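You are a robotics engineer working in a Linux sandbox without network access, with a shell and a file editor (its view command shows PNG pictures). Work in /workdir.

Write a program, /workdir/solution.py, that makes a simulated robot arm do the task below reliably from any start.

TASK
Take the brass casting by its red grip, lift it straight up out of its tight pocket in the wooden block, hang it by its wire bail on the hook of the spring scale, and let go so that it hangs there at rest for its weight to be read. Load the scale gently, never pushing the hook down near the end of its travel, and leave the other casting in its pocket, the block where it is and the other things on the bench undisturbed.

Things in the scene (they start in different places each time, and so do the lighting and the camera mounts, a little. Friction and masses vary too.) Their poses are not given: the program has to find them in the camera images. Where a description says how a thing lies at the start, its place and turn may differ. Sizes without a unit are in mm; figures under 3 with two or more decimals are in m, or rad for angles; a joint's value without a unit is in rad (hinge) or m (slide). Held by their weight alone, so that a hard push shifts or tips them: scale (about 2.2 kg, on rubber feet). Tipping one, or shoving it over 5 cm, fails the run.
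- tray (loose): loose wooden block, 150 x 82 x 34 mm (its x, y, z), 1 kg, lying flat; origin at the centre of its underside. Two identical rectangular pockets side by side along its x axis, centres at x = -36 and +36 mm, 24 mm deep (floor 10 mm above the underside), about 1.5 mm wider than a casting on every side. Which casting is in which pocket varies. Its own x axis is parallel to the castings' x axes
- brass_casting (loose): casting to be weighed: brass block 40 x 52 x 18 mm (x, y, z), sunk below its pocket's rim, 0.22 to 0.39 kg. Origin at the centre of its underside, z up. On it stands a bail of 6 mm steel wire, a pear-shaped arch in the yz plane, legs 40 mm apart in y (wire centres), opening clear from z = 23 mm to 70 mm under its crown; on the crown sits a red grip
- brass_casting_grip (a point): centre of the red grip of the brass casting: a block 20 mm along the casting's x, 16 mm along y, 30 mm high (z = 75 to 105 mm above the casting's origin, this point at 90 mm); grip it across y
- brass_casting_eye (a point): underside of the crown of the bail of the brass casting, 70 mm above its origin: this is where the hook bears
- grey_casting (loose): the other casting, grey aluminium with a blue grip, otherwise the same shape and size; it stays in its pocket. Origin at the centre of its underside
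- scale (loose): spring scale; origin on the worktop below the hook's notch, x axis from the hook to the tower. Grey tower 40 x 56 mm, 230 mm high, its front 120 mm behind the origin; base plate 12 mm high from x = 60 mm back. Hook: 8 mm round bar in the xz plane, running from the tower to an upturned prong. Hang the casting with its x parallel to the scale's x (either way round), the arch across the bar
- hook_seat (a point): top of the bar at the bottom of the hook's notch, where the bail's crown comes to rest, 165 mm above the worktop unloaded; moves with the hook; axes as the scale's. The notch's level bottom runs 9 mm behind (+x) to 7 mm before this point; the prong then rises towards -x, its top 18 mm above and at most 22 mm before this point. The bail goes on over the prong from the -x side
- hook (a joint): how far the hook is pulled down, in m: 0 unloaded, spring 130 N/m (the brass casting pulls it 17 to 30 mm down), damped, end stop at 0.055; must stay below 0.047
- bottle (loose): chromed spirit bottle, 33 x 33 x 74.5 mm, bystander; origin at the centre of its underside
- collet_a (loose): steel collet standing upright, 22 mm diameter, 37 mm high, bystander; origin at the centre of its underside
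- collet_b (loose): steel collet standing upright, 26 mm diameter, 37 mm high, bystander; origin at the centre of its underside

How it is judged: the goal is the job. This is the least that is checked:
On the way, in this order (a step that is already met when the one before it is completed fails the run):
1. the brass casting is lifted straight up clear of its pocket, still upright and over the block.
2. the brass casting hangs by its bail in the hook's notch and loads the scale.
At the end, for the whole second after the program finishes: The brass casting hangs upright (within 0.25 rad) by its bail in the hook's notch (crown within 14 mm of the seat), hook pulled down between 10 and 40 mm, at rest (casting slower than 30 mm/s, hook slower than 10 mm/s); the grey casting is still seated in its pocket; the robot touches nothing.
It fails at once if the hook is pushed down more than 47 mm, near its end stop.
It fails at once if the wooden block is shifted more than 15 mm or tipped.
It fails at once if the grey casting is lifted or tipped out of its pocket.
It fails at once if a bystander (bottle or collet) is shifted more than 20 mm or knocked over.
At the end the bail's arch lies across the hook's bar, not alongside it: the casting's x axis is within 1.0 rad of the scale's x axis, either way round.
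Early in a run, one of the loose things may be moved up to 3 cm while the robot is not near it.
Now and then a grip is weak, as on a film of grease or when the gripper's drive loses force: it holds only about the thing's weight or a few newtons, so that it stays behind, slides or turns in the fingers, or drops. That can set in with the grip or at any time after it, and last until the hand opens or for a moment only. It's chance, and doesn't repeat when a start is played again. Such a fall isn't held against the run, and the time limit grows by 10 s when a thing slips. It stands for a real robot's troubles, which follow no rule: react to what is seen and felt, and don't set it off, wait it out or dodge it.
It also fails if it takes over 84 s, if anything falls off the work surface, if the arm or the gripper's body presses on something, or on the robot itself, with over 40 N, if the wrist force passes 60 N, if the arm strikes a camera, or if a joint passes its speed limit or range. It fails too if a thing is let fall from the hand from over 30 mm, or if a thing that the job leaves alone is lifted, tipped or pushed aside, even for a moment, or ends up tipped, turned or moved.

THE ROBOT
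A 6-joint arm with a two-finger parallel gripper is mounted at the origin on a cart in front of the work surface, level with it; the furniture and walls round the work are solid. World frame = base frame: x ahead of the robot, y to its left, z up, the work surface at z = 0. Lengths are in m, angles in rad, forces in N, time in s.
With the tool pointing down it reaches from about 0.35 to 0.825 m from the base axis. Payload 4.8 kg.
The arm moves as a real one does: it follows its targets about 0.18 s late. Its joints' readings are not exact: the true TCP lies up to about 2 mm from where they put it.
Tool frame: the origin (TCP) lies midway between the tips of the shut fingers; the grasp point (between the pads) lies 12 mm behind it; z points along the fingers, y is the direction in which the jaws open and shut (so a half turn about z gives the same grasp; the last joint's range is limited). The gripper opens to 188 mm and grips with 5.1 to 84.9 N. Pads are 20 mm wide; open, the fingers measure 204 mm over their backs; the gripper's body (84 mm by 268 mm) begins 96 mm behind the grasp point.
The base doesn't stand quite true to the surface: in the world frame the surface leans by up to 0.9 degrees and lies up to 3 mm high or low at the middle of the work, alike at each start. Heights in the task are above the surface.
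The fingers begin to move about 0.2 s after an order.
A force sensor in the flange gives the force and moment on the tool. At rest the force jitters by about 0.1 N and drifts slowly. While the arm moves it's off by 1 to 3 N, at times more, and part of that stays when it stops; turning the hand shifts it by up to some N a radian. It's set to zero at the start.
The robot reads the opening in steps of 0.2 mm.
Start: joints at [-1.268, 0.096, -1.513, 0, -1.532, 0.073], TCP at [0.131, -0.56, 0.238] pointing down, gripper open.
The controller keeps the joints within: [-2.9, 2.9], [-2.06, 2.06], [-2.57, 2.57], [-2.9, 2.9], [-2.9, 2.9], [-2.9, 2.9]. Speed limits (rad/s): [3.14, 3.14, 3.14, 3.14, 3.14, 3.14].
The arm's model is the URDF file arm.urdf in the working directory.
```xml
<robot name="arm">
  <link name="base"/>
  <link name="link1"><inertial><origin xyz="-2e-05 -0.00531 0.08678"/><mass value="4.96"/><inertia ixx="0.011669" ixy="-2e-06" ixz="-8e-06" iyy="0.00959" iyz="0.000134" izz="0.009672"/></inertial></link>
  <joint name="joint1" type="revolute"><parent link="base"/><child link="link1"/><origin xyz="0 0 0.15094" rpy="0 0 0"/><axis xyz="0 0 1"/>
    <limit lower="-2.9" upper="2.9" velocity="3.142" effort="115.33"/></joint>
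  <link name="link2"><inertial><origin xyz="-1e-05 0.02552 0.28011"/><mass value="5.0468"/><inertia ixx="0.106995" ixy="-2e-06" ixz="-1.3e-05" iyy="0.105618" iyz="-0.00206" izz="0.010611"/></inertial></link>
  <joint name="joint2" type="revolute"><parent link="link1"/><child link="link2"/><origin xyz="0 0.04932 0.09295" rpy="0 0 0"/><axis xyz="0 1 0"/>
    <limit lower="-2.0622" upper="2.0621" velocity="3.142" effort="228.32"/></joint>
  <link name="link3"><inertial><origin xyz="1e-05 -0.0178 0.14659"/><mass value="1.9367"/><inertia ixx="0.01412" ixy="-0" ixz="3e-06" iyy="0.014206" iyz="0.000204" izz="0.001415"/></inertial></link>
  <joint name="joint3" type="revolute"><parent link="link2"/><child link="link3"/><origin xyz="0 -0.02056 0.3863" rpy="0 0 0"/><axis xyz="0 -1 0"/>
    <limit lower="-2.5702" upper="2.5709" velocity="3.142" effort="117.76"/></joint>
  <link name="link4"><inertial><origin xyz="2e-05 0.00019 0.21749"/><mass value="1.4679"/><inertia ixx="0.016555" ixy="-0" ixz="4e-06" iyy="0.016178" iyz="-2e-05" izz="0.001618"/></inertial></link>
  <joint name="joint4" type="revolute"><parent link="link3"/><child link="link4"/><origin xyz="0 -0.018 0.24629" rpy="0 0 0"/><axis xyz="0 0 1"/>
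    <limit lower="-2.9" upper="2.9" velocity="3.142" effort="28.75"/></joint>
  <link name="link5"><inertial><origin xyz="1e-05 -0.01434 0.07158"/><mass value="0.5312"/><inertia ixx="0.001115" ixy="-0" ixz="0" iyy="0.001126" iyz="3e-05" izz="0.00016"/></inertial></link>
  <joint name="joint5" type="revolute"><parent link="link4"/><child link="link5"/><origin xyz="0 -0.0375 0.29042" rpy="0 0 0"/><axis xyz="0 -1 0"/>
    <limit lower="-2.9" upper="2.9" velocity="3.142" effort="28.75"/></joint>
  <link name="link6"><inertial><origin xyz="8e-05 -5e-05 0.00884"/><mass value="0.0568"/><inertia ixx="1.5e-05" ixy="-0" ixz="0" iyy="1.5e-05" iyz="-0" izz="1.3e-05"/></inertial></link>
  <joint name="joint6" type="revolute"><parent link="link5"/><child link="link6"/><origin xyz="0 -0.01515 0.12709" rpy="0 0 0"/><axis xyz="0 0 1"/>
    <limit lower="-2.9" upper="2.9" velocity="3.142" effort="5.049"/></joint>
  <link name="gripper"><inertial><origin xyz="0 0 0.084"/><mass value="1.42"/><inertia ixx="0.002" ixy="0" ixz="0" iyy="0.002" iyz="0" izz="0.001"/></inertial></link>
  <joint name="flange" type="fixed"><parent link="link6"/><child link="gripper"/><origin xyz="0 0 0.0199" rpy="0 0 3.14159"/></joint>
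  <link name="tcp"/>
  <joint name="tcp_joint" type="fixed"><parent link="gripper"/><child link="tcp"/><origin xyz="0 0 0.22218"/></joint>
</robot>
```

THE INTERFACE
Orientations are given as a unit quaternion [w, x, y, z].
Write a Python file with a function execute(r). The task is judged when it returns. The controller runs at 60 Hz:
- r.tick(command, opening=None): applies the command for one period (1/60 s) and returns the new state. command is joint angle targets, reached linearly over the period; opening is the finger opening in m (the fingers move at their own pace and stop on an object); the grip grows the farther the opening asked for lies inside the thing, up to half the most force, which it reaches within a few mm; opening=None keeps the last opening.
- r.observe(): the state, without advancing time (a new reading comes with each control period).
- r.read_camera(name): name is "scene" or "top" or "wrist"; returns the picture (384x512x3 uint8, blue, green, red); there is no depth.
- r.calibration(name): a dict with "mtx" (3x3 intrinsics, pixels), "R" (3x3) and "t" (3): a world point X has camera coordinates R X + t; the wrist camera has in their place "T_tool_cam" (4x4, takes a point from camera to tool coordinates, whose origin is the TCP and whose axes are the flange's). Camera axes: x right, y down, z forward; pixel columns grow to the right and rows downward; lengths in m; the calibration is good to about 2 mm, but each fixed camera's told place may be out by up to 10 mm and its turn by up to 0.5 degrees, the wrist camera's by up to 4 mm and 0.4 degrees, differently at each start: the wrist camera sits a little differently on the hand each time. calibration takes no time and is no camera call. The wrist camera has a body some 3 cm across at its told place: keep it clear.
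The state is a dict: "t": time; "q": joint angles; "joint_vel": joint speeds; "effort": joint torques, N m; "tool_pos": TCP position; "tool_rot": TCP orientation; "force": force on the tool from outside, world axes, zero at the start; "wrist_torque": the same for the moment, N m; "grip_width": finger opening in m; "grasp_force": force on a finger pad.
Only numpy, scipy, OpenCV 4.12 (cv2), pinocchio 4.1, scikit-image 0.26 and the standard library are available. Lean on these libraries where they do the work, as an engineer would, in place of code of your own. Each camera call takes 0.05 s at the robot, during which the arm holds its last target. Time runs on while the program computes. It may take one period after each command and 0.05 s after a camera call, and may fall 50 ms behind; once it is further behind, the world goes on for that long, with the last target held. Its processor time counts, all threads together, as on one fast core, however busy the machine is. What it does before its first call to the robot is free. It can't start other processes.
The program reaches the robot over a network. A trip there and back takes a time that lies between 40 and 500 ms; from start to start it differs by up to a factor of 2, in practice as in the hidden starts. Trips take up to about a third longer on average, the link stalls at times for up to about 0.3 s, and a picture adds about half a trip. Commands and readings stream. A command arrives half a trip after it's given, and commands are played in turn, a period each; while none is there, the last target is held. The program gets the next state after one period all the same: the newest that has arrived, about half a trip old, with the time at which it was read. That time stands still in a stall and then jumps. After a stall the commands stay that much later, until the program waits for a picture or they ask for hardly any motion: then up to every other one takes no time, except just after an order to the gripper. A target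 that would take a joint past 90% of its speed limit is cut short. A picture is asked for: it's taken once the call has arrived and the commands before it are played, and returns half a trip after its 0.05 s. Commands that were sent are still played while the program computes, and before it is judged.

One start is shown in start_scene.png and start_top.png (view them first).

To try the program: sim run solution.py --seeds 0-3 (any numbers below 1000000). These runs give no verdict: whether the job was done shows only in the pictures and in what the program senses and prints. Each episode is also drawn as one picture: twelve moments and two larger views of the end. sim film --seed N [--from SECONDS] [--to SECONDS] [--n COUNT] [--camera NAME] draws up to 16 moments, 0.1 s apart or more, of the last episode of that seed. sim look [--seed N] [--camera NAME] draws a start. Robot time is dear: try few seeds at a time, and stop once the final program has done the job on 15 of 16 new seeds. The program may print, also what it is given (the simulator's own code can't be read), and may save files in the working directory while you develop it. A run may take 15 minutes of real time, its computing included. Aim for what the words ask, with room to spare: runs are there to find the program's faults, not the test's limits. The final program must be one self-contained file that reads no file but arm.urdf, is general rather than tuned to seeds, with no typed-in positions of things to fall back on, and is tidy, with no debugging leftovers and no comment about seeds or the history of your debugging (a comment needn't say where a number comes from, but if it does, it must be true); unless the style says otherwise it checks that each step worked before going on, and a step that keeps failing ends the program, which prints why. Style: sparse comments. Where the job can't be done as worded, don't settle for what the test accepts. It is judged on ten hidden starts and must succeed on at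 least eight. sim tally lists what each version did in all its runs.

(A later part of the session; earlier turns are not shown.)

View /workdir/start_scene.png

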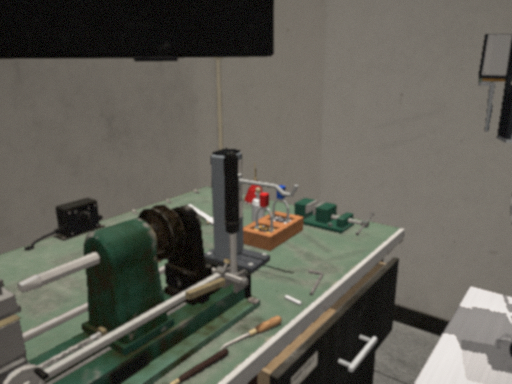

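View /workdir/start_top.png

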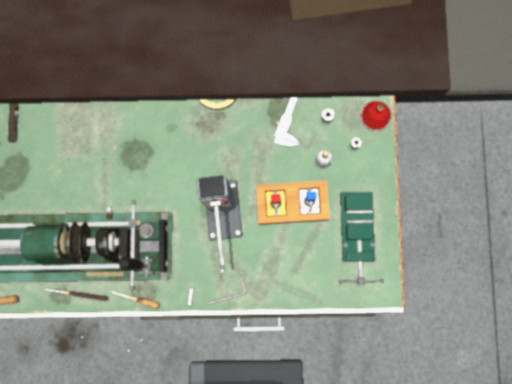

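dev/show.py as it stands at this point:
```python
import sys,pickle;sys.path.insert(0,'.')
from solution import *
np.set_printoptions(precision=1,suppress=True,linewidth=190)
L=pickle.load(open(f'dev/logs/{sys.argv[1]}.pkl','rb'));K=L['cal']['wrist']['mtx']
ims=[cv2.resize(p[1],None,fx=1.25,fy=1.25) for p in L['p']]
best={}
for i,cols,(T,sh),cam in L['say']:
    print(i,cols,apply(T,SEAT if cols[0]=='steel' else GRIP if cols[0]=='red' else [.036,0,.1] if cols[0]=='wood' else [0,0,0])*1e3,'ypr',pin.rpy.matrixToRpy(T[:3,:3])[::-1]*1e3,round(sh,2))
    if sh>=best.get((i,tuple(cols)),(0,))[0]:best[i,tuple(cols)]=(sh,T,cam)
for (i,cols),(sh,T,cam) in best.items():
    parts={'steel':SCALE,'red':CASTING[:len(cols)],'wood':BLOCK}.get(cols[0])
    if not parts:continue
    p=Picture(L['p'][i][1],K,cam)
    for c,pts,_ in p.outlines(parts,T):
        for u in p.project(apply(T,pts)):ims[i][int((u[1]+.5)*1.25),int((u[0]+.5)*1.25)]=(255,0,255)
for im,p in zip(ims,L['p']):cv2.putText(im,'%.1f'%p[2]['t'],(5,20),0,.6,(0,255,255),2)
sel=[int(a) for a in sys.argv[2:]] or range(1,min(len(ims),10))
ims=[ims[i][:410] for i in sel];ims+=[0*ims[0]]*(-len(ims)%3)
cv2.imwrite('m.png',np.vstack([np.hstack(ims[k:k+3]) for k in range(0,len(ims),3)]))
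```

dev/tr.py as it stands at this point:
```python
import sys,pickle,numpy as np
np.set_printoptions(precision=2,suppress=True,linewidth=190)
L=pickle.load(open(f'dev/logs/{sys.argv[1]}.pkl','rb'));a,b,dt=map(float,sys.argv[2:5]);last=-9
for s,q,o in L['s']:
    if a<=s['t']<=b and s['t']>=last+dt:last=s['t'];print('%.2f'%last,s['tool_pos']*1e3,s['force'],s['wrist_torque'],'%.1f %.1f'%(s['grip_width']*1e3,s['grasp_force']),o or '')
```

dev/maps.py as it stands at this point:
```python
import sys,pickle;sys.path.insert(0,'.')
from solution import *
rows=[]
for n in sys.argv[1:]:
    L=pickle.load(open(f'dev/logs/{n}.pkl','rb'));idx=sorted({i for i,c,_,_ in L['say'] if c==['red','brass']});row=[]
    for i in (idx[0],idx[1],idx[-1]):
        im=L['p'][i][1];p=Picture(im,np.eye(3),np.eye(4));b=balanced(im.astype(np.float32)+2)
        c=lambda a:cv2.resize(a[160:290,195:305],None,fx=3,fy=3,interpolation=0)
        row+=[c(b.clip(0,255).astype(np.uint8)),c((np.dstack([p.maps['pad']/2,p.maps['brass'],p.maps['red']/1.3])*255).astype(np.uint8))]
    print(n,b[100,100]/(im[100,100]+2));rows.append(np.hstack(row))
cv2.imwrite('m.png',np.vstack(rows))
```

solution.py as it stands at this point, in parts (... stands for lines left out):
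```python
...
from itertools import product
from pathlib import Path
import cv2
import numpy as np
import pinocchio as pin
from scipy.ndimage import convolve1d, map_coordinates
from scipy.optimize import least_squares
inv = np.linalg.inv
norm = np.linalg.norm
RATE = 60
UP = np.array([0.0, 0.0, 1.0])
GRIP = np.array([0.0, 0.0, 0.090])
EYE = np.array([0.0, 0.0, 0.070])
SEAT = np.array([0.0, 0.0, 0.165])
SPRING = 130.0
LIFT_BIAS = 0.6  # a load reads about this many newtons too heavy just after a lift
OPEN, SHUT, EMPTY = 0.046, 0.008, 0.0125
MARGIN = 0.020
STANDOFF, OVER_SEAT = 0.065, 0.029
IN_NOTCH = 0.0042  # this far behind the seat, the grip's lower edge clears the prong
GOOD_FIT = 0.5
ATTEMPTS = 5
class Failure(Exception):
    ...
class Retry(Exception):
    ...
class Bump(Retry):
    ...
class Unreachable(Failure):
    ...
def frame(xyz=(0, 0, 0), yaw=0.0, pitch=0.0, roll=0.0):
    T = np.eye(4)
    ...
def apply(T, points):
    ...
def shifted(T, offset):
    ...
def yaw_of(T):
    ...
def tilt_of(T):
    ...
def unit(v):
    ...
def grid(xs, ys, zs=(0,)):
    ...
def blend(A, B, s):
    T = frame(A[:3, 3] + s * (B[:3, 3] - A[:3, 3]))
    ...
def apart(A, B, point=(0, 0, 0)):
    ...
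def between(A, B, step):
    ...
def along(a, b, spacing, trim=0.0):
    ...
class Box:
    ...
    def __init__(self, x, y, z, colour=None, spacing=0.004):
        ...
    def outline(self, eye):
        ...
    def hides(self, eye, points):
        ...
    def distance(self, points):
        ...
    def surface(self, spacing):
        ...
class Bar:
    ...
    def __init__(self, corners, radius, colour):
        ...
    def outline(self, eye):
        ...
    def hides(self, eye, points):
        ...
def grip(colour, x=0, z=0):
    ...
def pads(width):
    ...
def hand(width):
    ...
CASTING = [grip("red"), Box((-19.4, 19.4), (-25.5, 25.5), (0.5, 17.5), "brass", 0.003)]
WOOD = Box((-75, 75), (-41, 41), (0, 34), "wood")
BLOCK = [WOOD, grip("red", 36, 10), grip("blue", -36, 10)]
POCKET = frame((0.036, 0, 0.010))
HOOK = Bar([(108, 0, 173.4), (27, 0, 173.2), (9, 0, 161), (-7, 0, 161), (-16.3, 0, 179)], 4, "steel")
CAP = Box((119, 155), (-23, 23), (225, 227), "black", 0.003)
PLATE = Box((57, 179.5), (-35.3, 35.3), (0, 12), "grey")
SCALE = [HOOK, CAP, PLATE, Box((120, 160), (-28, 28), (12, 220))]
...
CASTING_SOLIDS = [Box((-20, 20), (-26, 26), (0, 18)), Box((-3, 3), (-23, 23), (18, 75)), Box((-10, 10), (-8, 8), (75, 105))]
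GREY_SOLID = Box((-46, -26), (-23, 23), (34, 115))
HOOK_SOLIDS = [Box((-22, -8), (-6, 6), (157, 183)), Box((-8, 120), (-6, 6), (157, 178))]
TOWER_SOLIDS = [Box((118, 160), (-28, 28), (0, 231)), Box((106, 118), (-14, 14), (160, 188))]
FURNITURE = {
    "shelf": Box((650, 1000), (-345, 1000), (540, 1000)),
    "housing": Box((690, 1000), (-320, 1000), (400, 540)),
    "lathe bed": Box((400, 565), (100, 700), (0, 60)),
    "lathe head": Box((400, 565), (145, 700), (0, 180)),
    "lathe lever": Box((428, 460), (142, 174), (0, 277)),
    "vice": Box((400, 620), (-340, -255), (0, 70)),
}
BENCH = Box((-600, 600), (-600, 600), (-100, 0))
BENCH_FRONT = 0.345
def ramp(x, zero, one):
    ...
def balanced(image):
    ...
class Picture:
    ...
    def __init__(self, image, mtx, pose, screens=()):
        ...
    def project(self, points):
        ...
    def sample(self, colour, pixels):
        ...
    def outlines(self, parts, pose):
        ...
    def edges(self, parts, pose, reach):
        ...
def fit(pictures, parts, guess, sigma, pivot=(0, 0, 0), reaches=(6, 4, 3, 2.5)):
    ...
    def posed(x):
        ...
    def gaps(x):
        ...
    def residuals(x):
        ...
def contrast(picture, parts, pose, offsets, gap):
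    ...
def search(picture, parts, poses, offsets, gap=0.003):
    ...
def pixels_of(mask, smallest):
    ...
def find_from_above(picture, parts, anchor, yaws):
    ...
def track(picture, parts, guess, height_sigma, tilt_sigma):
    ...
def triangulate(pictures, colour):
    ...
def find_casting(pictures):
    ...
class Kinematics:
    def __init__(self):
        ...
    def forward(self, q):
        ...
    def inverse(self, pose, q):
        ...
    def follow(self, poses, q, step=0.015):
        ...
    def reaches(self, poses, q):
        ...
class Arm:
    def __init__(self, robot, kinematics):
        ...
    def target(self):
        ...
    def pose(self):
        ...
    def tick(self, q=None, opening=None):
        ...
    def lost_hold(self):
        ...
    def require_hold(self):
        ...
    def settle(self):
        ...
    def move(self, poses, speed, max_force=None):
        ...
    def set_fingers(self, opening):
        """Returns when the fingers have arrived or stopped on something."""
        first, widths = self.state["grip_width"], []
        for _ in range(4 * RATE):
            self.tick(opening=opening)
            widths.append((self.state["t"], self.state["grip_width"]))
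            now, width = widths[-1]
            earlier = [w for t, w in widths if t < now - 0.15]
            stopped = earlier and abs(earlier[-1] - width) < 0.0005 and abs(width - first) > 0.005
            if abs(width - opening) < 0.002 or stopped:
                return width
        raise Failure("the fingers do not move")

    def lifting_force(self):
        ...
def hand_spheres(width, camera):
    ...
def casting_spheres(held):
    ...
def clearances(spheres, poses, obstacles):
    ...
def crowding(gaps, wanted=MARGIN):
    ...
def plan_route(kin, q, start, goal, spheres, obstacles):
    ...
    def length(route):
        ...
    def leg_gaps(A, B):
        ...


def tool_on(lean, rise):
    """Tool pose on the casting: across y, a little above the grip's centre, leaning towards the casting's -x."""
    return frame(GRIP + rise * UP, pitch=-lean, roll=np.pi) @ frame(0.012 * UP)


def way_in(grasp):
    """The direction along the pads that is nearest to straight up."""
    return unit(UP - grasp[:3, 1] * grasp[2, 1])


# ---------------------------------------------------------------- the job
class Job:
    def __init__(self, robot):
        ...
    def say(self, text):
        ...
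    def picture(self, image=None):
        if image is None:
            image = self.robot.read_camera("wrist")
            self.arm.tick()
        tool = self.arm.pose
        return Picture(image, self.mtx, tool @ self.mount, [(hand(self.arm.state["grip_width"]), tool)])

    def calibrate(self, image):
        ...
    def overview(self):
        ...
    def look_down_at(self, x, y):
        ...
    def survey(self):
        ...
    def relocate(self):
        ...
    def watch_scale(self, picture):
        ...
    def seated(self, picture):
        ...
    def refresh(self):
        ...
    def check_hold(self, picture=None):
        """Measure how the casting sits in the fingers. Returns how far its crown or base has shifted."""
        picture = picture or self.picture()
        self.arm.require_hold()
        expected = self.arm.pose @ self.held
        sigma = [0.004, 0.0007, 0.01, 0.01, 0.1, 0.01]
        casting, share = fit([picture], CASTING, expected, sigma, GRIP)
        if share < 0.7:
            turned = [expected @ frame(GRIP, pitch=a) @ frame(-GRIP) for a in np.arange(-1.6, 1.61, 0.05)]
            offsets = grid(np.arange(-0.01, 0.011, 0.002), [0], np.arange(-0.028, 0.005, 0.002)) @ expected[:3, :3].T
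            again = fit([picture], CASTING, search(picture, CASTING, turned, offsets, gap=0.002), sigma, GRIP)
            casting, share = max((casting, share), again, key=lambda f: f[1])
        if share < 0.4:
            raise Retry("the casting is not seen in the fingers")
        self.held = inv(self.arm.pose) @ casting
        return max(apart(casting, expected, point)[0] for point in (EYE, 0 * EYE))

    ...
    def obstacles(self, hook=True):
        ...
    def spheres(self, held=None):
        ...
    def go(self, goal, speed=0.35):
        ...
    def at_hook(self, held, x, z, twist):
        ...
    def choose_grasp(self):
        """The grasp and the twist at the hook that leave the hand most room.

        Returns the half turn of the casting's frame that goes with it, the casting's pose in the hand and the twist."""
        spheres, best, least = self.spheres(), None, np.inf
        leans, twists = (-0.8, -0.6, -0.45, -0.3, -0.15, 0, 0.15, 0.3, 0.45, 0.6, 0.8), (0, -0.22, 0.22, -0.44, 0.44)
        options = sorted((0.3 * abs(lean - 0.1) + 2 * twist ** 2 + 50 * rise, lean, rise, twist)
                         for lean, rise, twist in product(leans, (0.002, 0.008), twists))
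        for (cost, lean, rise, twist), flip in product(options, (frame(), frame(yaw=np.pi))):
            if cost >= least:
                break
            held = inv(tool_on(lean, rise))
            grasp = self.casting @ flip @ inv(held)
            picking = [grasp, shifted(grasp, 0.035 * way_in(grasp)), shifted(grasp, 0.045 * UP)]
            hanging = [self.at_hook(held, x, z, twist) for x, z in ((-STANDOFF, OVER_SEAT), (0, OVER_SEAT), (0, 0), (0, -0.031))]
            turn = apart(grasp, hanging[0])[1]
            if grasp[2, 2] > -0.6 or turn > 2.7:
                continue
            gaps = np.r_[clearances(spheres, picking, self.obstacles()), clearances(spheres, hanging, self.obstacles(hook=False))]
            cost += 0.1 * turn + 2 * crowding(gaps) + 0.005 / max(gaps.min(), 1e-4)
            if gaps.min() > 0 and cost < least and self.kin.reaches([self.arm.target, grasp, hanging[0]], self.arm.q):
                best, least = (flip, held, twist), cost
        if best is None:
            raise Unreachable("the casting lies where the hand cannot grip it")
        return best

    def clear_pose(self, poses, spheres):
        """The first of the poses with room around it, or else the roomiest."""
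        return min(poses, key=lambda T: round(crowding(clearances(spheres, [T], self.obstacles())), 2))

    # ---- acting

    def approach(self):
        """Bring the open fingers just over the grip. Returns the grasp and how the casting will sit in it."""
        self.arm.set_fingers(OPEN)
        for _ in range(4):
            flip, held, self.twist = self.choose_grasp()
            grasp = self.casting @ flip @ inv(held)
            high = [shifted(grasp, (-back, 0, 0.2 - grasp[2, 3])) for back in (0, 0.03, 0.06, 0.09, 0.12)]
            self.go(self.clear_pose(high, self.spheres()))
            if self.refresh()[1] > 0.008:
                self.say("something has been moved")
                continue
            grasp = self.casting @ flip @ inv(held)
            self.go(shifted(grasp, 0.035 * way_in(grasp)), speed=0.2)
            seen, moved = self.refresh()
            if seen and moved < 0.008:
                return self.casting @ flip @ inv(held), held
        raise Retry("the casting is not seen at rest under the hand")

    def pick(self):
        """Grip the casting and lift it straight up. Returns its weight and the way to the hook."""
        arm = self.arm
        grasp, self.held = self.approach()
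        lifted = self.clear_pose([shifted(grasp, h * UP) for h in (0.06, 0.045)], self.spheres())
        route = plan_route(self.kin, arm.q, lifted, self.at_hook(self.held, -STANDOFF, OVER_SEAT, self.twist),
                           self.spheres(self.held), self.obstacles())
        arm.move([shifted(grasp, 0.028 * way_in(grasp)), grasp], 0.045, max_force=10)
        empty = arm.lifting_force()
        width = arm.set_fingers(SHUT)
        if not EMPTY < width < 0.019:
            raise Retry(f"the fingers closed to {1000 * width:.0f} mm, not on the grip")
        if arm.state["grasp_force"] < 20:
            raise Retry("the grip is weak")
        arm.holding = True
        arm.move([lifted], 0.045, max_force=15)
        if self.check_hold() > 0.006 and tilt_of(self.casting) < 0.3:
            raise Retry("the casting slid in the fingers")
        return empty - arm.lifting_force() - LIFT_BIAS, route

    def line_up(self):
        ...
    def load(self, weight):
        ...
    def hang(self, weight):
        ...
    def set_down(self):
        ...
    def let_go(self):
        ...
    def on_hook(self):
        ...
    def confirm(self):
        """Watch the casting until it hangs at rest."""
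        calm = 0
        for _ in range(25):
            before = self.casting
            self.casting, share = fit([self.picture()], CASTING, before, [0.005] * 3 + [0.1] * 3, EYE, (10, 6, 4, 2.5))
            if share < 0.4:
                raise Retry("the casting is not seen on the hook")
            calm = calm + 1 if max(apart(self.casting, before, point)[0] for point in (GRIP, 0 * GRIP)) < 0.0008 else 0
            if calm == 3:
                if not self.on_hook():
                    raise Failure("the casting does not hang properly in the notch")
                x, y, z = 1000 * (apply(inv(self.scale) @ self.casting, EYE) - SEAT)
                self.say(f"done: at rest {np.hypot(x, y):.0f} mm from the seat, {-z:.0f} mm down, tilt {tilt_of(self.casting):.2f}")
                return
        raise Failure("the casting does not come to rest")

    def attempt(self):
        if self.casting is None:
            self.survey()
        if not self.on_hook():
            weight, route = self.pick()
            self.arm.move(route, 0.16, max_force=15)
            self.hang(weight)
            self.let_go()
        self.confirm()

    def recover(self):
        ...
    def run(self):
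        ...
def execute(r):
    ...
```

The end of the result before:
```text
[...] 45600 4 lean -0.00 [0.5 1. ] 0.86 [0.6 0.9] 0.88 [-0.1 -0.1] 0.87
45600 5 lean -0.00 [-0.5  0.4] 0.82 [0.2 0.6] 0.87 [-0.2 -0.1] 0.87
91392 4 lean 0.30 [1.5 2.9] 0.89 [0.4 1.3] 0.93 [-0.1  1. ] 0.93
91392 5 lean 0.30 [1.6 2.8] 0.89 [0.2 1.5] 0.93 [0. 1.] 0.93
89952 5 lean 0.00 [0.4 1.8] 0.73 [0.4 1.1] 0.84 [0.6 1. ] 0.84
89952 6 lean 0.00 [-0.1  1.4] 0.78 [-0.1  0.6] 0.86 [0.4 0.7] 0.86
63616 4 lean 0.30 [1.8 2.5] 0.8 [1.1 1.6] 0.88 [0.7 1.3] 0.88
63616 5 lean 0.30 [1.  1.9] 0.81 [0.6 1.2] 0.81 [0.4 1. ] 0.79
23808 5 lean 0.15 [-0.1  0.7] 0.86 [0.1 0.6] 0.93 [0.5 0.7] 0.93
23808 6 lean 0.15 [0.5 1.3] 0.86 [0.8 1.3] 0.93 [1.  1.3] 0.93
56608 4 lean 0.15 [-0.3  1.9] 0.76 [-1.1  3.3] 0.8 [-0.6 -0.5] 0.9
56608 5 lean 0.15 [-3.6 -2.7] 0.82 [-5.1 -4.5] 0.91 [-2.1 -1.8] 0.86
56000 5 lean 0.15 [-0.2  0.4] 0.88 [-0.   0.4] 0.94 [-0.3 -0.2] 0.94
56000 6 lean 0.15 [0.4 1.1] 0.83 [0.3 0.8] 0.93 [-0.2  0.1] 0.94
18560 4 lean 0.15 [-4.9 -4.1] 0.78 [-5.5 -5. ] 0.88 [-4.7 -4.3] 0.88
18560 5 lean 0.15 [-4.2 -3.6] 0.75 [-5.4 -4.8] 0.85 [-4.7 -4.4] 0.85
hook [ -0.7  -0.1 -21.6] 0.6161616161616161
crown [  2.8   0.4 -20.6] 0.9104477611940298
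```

```bash
cd /workdir; python3 dev/show.py 18560 1 2 3 4 5 6| head -22;  python3 dev/tr.py 18560 12 17 0.12; python3 dev/inh.py 18560 56608; python3 dev/maps.py 18560 56608 77472
```

View /workdir/m.png

```text
1 ['pad', 'pad'] [-3.1  0.4 -0.6] ypr [ 0.  -0.2  0.8] 0.83
1 ['wood', 'red', 'blue'] [501.4 -53.5 102. ] ypr [1276.6   -0.2    2.8] 0.41
1 ['wood', 'red', 'blue'] [498.8 -61.7 103.2] ypr [1276.2   -4.3    1.8] 0.89
1 ['steel', 'black', 'grey', None] [549.7  32.6 165. ] ypr [-160.3    0.     0. ] 0.02
1 ['steel', 'black', 'grey', None] [568.1  22.8 166.3] ypr [-188.6    4.     6. ] 0.98
2 ['steel', 'black', 'grey', None] [567.7  22.8 166.3] ypr [-191.8    4.2    6. ] 0.8
2 ['steel', 'black', 'grey', None] [567.6  22.8 166.3] ypr [-191.8    4.2    6. ] 0.8
2 ['wood', 'red', 'blue'] [498.7 -62.1 103.9] ypr [1271.7   -6.2    5.3] 1.0
2 ['wood', 'red', 'blue'] [498.7 -62.1 103.9] ypr [1271.7   -6.2    5.3] 1.0
2 ['red'] [498.9 -62.3 103.9] ypr [1271.7   -6.2    5.3] 1.0
3 ['steel', 'black', 'grey', None] [568.4  22.6 166.3] ypr [-191.6    4.3    6. ] 0.91
3 ['steel', 'black', 'grey', None] [568.4  22.6 166.3] ypr [-191.6    4.3    6. ] 0.91
3 ['wood', 'red', 'blue'] [499.2 -62.3 103.8] ypr [1274.7   -6.4    8.1] 1.0
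3 ['wood', 'red', 'blue'] [499.2 -62.3 103.8] ypr [1274.7   -6.4    8.1] 1.0
3 ['red'] [499.3 -62.3 103.8] ypr [1274.7   -6.4    8.1] 1.0
4 ['red', 'brass'] [499.2 -62.5 159.2] ypr [1275.3   -7.9    8.1] 0.78
5 ['red', 'brass'] [504.2  35.  210.9] ypr [-188.2    1.9    0.7] 0.74
5 ['steel', 'black', 'grey', None] [567.7  22.  166.8] ypr [-186.8    3.5    7.1] 0.79
5 ['steel', 'black', 'grey', None] [567.7  22.  166.8] ypr [-186.8    3.5    7.1] 0.79
6 ['wood', 'blue'] [499.3 -62.1 103.8] ypr [1273.4   -6.4    8.1] 0.95
6 ['wood', 'blue'] [499.3 -62.1 103.8] ypr [1273.4   -6.4    8.1] 0.95
6 ['steel', 'black', 'grey', None] [568.1  22.7 167. ] ypr [-193.     3.6    7.2] 0.73
12.00 [499.86 -60.67 111.82] [0.71 1.04 0.31] [-0.18  0.06 -0.02] 46.1 0.0 
12.13 [499.84 -60.68 105.88] [ 0.48  1.05 -0.07] [-0.18  0.07 -0.02] 46.1 0.0 
12.26 [499.79 -60.67 100.35] [0.94 1.55 0.03] [-0.19  0.06 -0.02] 46.1 0.0 
12.38 [499.63 -60.64  96.08] [0.6  1.43 0.05] [-0.19  0.06 -0.03] 46.1 0.0 
12.52 [499.7  -60.66  94.4 ] [0.97 1.29 0.48] [-0.18  0.06 -0.02] 46.1 0.0 
12.65 [499.78 -60.68  94.08] [1.   0.99 0.28] [-0.18  0.06 -0.02] 46.1 0.0 
12.78 [499.77 -60.68  94.  ] [1.12 1.05 0.22] [-0.18  0.06 -0.03] 46.1 0.0 
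12.91 [499.75 -60.67  93.95] [0.96 1.22 0.29] [-0.18  0.07 -0.02] 46.1 0.0 0.008
13.04 [499.73 -60.67  93.93] [0.77 1.53 0.22] [-0.18  0.06 -0.02] 46.1 0.0 0.008
13.18 [499.73 -60.67  93.92] [0.54 1.33 0.27] [-0.18  0.06 -0.02] 46.1 0.0 0.008
13.31 [499.72 -60.67  93.91] [1.01 1.14 0.38] [-0.18  0.06 -0.03] 46.1 0.0 0.008
13.43 [499.72 -60.67  93.91] [0.7  1.36 0.23] [-0.18  0.06 -0.03] 39.2 0.0 0.008
13.58 [499.72 -60.67  93.92] [0.58 1.29 0.75] [-0.18  0.08 -0.02] 15.7 42.4 0.008
13.71 [499.73 -60.67  93.92] [1.08 1.18 0.43] [-0.18  0.08 -0.02] 15.7 42.4 0.008
13.86 [499.73 -60.67  93.92] [1.1  1.22 0.6 ] [-0.18  0.08 -0.02] 15.7 42.4 
13.99 [499.73 -60.67  93.92] [0.96 1.23 0.41] [-0.18  0.08 -0.02] 15.7 42.4 
14.12 [499.72 -60.66  93.92] [0.96 1.19 0.94] [-0.14  0.09 -0.03] 15.7 31.8 
14.25 [499.71 -60.67  93.92] [1.11 1.05 0.49] [-0.15  0.12 -0.02] 16.0 14.5 
14.38 [499.71 -60.66  93.92] [1.07 1.26 0.65] [-0.16  0.12 -0.02] 16.0 14.4 
14.52 [499.46 -60.58  94.14] [ 1.15  1.14 -2.56] [-0.24  0.03 -0.04] 16.0 14.4 
14.64 [498.8  -60.25 100.13] [ 0.72  0.42 -2.46] [-0.28  0.08 -0.01] 15.7 42.4 
14.79 [498.73 -59.9  108.94] [ 0.64  1.54 -3.01] [-0.25  0.05 -0.03] 15.7 42.5 
14.93 [498.78 -59.71 115.9 ] [ 0.45  0.99 -2.15] [-0.26  0.06 -0.02] 15.7 42.4 
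15.06 [498.71 -60.09 122.24] [ 0.86  0.35 -2.27] [-0.25  0.06 -0.01] 15.7 42.4 
15.19 [498.81 -60.28 128.41] [ 0.55  1.18 -2.78] [-0.25  0.07 -0.02] 15.7 42.4 
15.32 [499.26 -60.47 134.16] [ 1.    1.36 -2.59] [-0.26  0.08 -0.02] 15.7 42.4 
15.44 [499.47 -60.57 139.82] [ 0.72  1.55 -2.45] [-0.26  0.09 -0.03] 15.7 42.5 
15.57 [499.6  -60.63 145.45] [ 0.79  0.65 -2.19] [-0.25  0.08 -0.02] 15.7 42.4 
15.69 [499.76 -60.69 150.49] [ 0.65  1.02 -2.39] [-0.25  0.08 -0.02] 15.7 42.4 
15.82 [499.77 -60.7  153.05] [ 0.25  1.45 -2.08] [-0.26  0.08 -0.02] 15.7 42.5 
15.94 [499.64 -60.68 153.61] [ 0.31  1.36 -2.53] [-0.25  0.07 -0.02] 15.7 42.5 
16.48 [499.69 -60.7  153.89] [ 0.31  1.31 -2.78] [-0.26  0.08 -0.03] 15.7 42.4 
16.61 [499.7 -60.7 153.9] [ 0.5   1.21 -2.55] [-0.26  0.08 -0.01] 15.7 42.5 
16.74 [499.7 -60.7 153.9] [ 0.64  1.12 -2.39] [-0.26  0.07 -0.03] 15.7 42.4 
16.87 [499.7 -60.7 153.9] [ 0.36  1.15 -2.76] [-0.25  0.08 -0.02] 15.7 42.4 
16.99 [499.7 -60.7 153.9] [ 0.49  1.24 -2.34] [-0.26  0.08 -0.02] 15.7 42.5 
18560 4 lean 0.15 [-0.1 -0.1 -4.5] pitch -0.001 0.78 LRTB -0.53 -0.14 0.98 -1.99 -0.54 -0.48 0.58 None
18560 5 lean 0.15 [ 0.  -0.1 -4. ] pitch 0.003 0.74 LRTB -0.63 -0.11 1.19 -1.97 -0.48 -0.58 0.11 None
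18560 hung [  4.    3.5 -12.7] 0.85
56608 4 lean 0.15 [ 0.  -0.  -0.3] pitch 0.005 0.82 LRTB -0.45 -0.46 0.47 -0.12 0.1 0.12 -0.46 None
56608 5 lean 0.15 [-0.9 -0.1 -3.3] pitch -0.003 0.82 LRTB -0.75 -0.68 -0.44 0.03 -0.57 -0.29 -0.29 None
56608 6 lean 0.15 [-0.7 -0.1 -2.8] pitch 0.001 0.76 LRTB -0.82 -0.75 -0.09 -0.02 -0.61 -0.34 -0.45 None
56608 hung [  3.8   0.1 -16.9] 0.89
18560 [1.0128499  1.         0.96960974]
56608 [1.0133435 1.        0.9843721]
77472 [0.9970895 1.        0.9879999]
```

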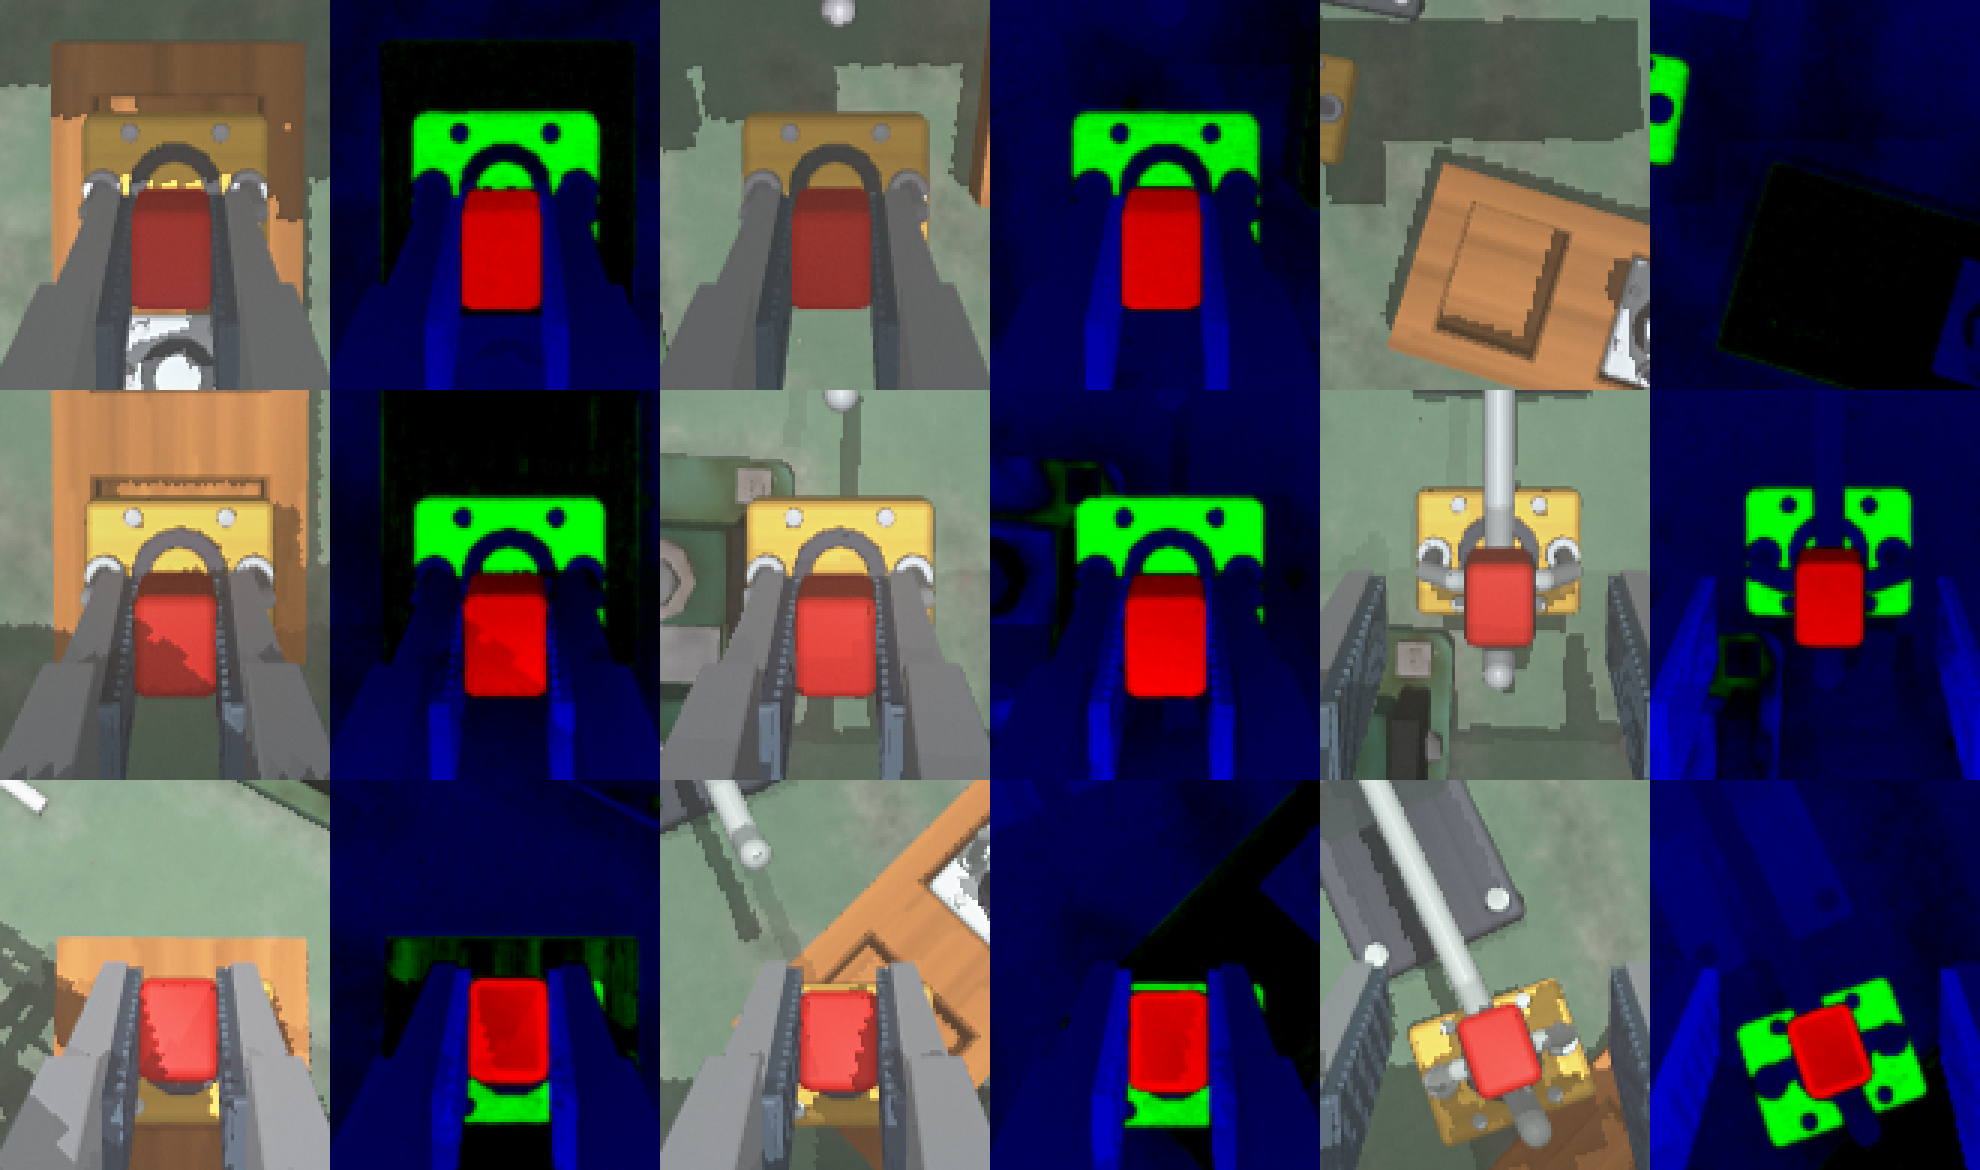

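```bash
cd /workdir; cat > dev/gf.py <<'E'
import pickle,glob,numpy as np,sys
for f in sys.argv[1:] or sorted(glob.glob('dev/logs/*.pkl')):
    L=pickle.load(open(f,'rb'));op=None;ev=[];t0=None
    for s,q,o in L['s']:
        if o is not None:op=o
        if op!=0.008:t0=None;continue
        if t0 is None and s['grasp_force']>3:t0=s['t']
        if t0 and s['t']>t0+.1 and s['grasp_force']<40 and s['grip_width']>.012:ev.append((s['t'],s['grasp_force']))
    if ev:ev=np.array(ev);print(f,ev[0,0],ev[-1,0],len(ev),np.median(ev[:,1]).round(1),ev[:,1].min().round(1))
E
python3 dev/gf.py; python3 - <<'E'
v=open('solution.py').read()
v=v.replace('''        return Picture(image, self.mtx, tool @ self.mount, [(hand(self.arm.state["grip_width"]), tool)])''','''        # A held grip shows right up to the pads, so these must not count as hiding its sides.
        width = self.arm.state["grip_width"] + 0.005 * self.arm.holding
        return Picture(image, self.mtx, tool @ self.mount, [(hand(width), tool)])''')
v=v.replace('''        sigma = [0.004, 0.0007, 0.01, 0.01, 0.1, 0.01]
        casting, share = fit([picture], CASTING, expected, sigma, GRIP)
        if share < 0.7:''','''        sigma = [0.0015, 0.0007, 0.015, 0.01, 0.1, 0.01]
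        casting, share = fit([picture], CASTING, expected, sigma, GRIP)
        if share < 0.8:''')
v=v.replace('''            casting, share = max((casting, share), again, key=lambda f: f[1])''','''            if again[1] > share + 0.05:
                casting, share = again''')
v=v.replace("options = sorted((0.3 * abs(lean - 0.1) + 2","# Leaning back by 0.3 or more, the camera sees little of the held casting.\n        options = sorted((0.3 * abs(lean - 0.05) + 0.2 * (lean > 0.2) + 2")
# approach takes the grasp chooser
v=v.replace('''    def approach(self):
        """Bring the open fingers just over the grip. Returns the grasp and how the casting will sit in it."""
        self.arm.set_fingers(OPEN)
        for _ in range(4):
            flip, held, self.twist = self.choose_grasp()
''','''    def approach(self, choose):
        """Bring the open fingers just over the grip. Returns the grasp that choose() gives, kept up to date."""
        self.arm.set_fingers(OPEN)
        for _ in range(4):
            flip, held = choose()
''')
v=v.replace('''        """The grasp and the twist at the hook that leave the hand most room.

        Returns the half turn of the casting's frame that goes with it, the casting's pose in the hand and the twist."""''','''        """Choose the grasp, and the twist at the hook, that leave the hand most room.

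        Returns the turn of the casting's frame that goes with the grasp and the casting's pose in the hand."""''')
v=v.replace("                best, least = (flip, held, twist), cost\n","                best, least, self.twist = (flip, held), cost, twist\n")
v=v.replace("grasp, self.held = self.approach()","grasp, self.held = self.approach(self.choose_grasp)")
v=v.replace('''    def clear_pose(''','''    def choose_righting(self):
        """Like choose_grasp, for standing up a casting that lies on one of its sides."""
        spheres, best, least = self.spheres(), None, np.inf
        obstacles = [obstacle for obstacle in self.obstacles() if obstacle[0] is not BENCH]
        for quarter, lean in product(range(4), np.arange(-2.4, 2.41, 0.15)):
            flip, held = frame(yaw=quarter * np.pi / 2), inv(tool_on(lean, 0.002))
            grasp = self.casting @ flip @ inv(held)
            if abs(grasp[2, 1]) > 0.3 or grasp[2, 2] > -0.65:
                continue
            arc = righting_arc(self.casting @ flip, grasp)
            gaps = clearances(spheres, [grasp, shifted(grasp, 0.035 * UP)] + arc[::2] + [shifted(arc[-1], 0.04 * UP)], obstacles)
            cost = 1 + grasp[2, 2] + 0.1 * apart(grasp, self.arm.target)[1] + 2 * crowding(gaps)
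            if gaps.min() > 0.002 and cost < least and self.kin.reaches([self.arm.target, grasp, arc[-1]], self.arm.q):
                best, least = (flip, held), cost
        if best is None:
            raise Unreachable("the casting has fallen over where the hand cannot reach it")
        return best

    def clear_pose(''')
v=v.replace('''def way_in(grasp):''','''def righted(casting, share=1.0):
    """A toppled casting's pose when rolled back over the lower edge of its base by a share of its tilt."""
    side = -np.sign(casting[2, 0])
    edge = frame((0.023 * side, 0, 0))
    return casting @ edge @ frame(pitch=-side * share * tilt_of(casting)) @ inv(edge)


def righting_arc(casting, grasp):
    """Tool poses that follow the grip up without turning."""
    return [shifted(grasp, apply(righted(casting, share), GRIP) - apply(casting, GRIP) + 0.002 * UP)
            for share in np.linspace(0.1, 1, 10)]


def way_in(grasp):''')
v=v.replace('''    def pick(self):''','''    def stand_up(self):
        """Raise a toppled casting by its grip, held so lightly that it turns in the fingers."""
        arm = self.arm
        grasp, self.held = self.approach(self.choose_righting)
        casting = grasp @ self.held
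        flip = inv(self.casting) @ casting
        arm.move([shifted(grasp, 0.028 * way_in(grasp)), grasp], 0.03, max_force=10)
        arm.set_fingers((0.016 if abs(flip[0, 0]) > 0.5 else 0.020) - 0.0006)
        self.casting = righted(casting) @ inv(flip)
        arm.move(righting_arc(casting, grasp), 0.07, max_force=20)
        self.let_go()
        self.casting, share = fit([self.picture()], CASTING, self.casting, [0.01, 0.01, 0.003, 0.03, 0.03, 0.1], GRIP, (20, 10, 6, 4, 2.5))
        if share < 0.7:
            raise Retry("the casting is not seen standing")

    def pick(self):''')
v=v.replace('''        if not self.on_hook():
            weight''','''        if tilt_of(self.casting) > 0.9:
            self.stand_up()
        if not self.on_hook():
            weight''')
v=v.replace("if abs(width - opening) < 0.002 or stopped:","if abs(width - opening) < 0.002 or stopped:")
open('solution.py','w').write(v)
E
cat > dev/ly.py <<'E'
import sys,pickle,time;sys.path.insert(0,'.')
from solution import *
np.set_printoptions(precision=3,suppress=True,linewidth=190)
L=pickle.load(open('dev/logs/45376.pkl','rb'));S=L['say']
class R:
    def observe(s):return L['s'][-1][0]
    def calibration(s,n):return L['cal'][n]
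j=Job(R());j.block=[r[0] for i,c,r,_ in S if c[0]=='wood'][-1];j.scale=[r[0] for i,c,r,_ in S if c[0]=='steel'][-1];C=S[-1][2][0]
print(C,righted(C))
rng=np.random.default_rng(0);ok=0
for k in range(25):
    j.casting=C if k==0 else frame((rng.uniform(.40,.48),rng.uniform(-.12,.03),.024),rng.uniform(0,7),np.pi/2)
    if k and min(clearances(casting_spheres(j.casting),[np.eye(4)],[o for o in j.obstacles() if o[0] is not BENCH]))<0:continue
    t=time.time()
    try:
        f,h=j.choose_righting();g=j.casting@f@inv(h);print(k,apply(j.casting,GRIP),g[:3,2],round(time.time()-t,2),end=' ')
        j.casting=righted(j.casting@f)@inv(f);j.choose_grasp();print('ok',round(tilt_of(j.casting),2))
    except Failure as e:print(k,apply(j.casting,GRIP),e)
E
OMP_NUM_THREADS=1 python3 dev/ly.py
```

```text
dev/logs/17984.pkl 14.4667 14.8833 26 0.0 0.0
dev/logs/18560.pkl 14.1167 24.0 57 14.4 0.0
dev/logs/45376.pkl 19.9 20.35 28 0.0 0.0
dev/logs/56608.pkl 17.375 17.425 5 20.9 17.6
dev/logs/71680.pkl 19.3083 19.6833 24 0.0 0.0
dev/logs/77472.pkl 15.6 28.2167 654 32.4 0.0
[[-0.042  0.82  -0.57   0.458]
 [-0.017  0.57   0.821 -0.018]
 [ 0.999  0.044 -0.01   0.031]
 [ 0.     0.     0.     1.   ]] [[ 0.571  0.82  -0.036  0.472]
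 [-0.821  0.57  -0.025 -0.037]
 [ 0.     0.044  0.999  0.008]
 [ 0.     0.     0.     1.   ]]
0 [0.406 0.056 0.03 ] the casting has fallen over where the hand cannot reach it
2 [0.491 0.012 0.024] the casting has fallen over where the hand cannot reach it
3 [ 0.378 -0.066  0.024] [ 0.056  0.044 -0.997] 0.04 ok 0.0
6 [ 0.342 -0.045  0.024] [ 0.056  0.043 -0.997] 0.04 ok 0.0
8 [ 0.394 -0.108  0.024] [ 0.113  0.611 -0.783] 0.03 ok 0.0
10 [ 0.464 -0.106  0.024] the casting has fallen over where the hand cannot reach it
11 [0.508 0.011 0.024] [ 0.133  0.184 -0.974] 0.04 ok 0.0
12 [0.407 0.033 0.024] [-0.355  0.518 -0.778] 0.03 ok 0.0
13 [0.526 0.036 0.024] the casting has fallen over where the hand cannot reach it
14 [0.372 0.036 0.024] the casting has fallen over where the hand cannot reach it
15 [ 0.365 -0.034  0.024] [ 0.065 -0.028 -0.997] 0.04 ok 0.0
17 [ 0.471 -0.058  0.024] the casting has fallen over where the hand cannot reach it
18 [0.502 0.047 0.024] the casting has fallen over where the hand cannot reach it
19 [ 0.337 -0.098  0.024] [ 0.071  0.001 -0.997] 0.05 ok 0.0
22 [ 0.446 -0.165  0.024] the casting has fallen over where the hand cannot reach it
23 [0.341 0.071 0.024] the casting has fallen over where the hand cannot reach it
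24 [ 0.497 -0.007  0.024] the casting has fallen over where the hand cannot reach it
```

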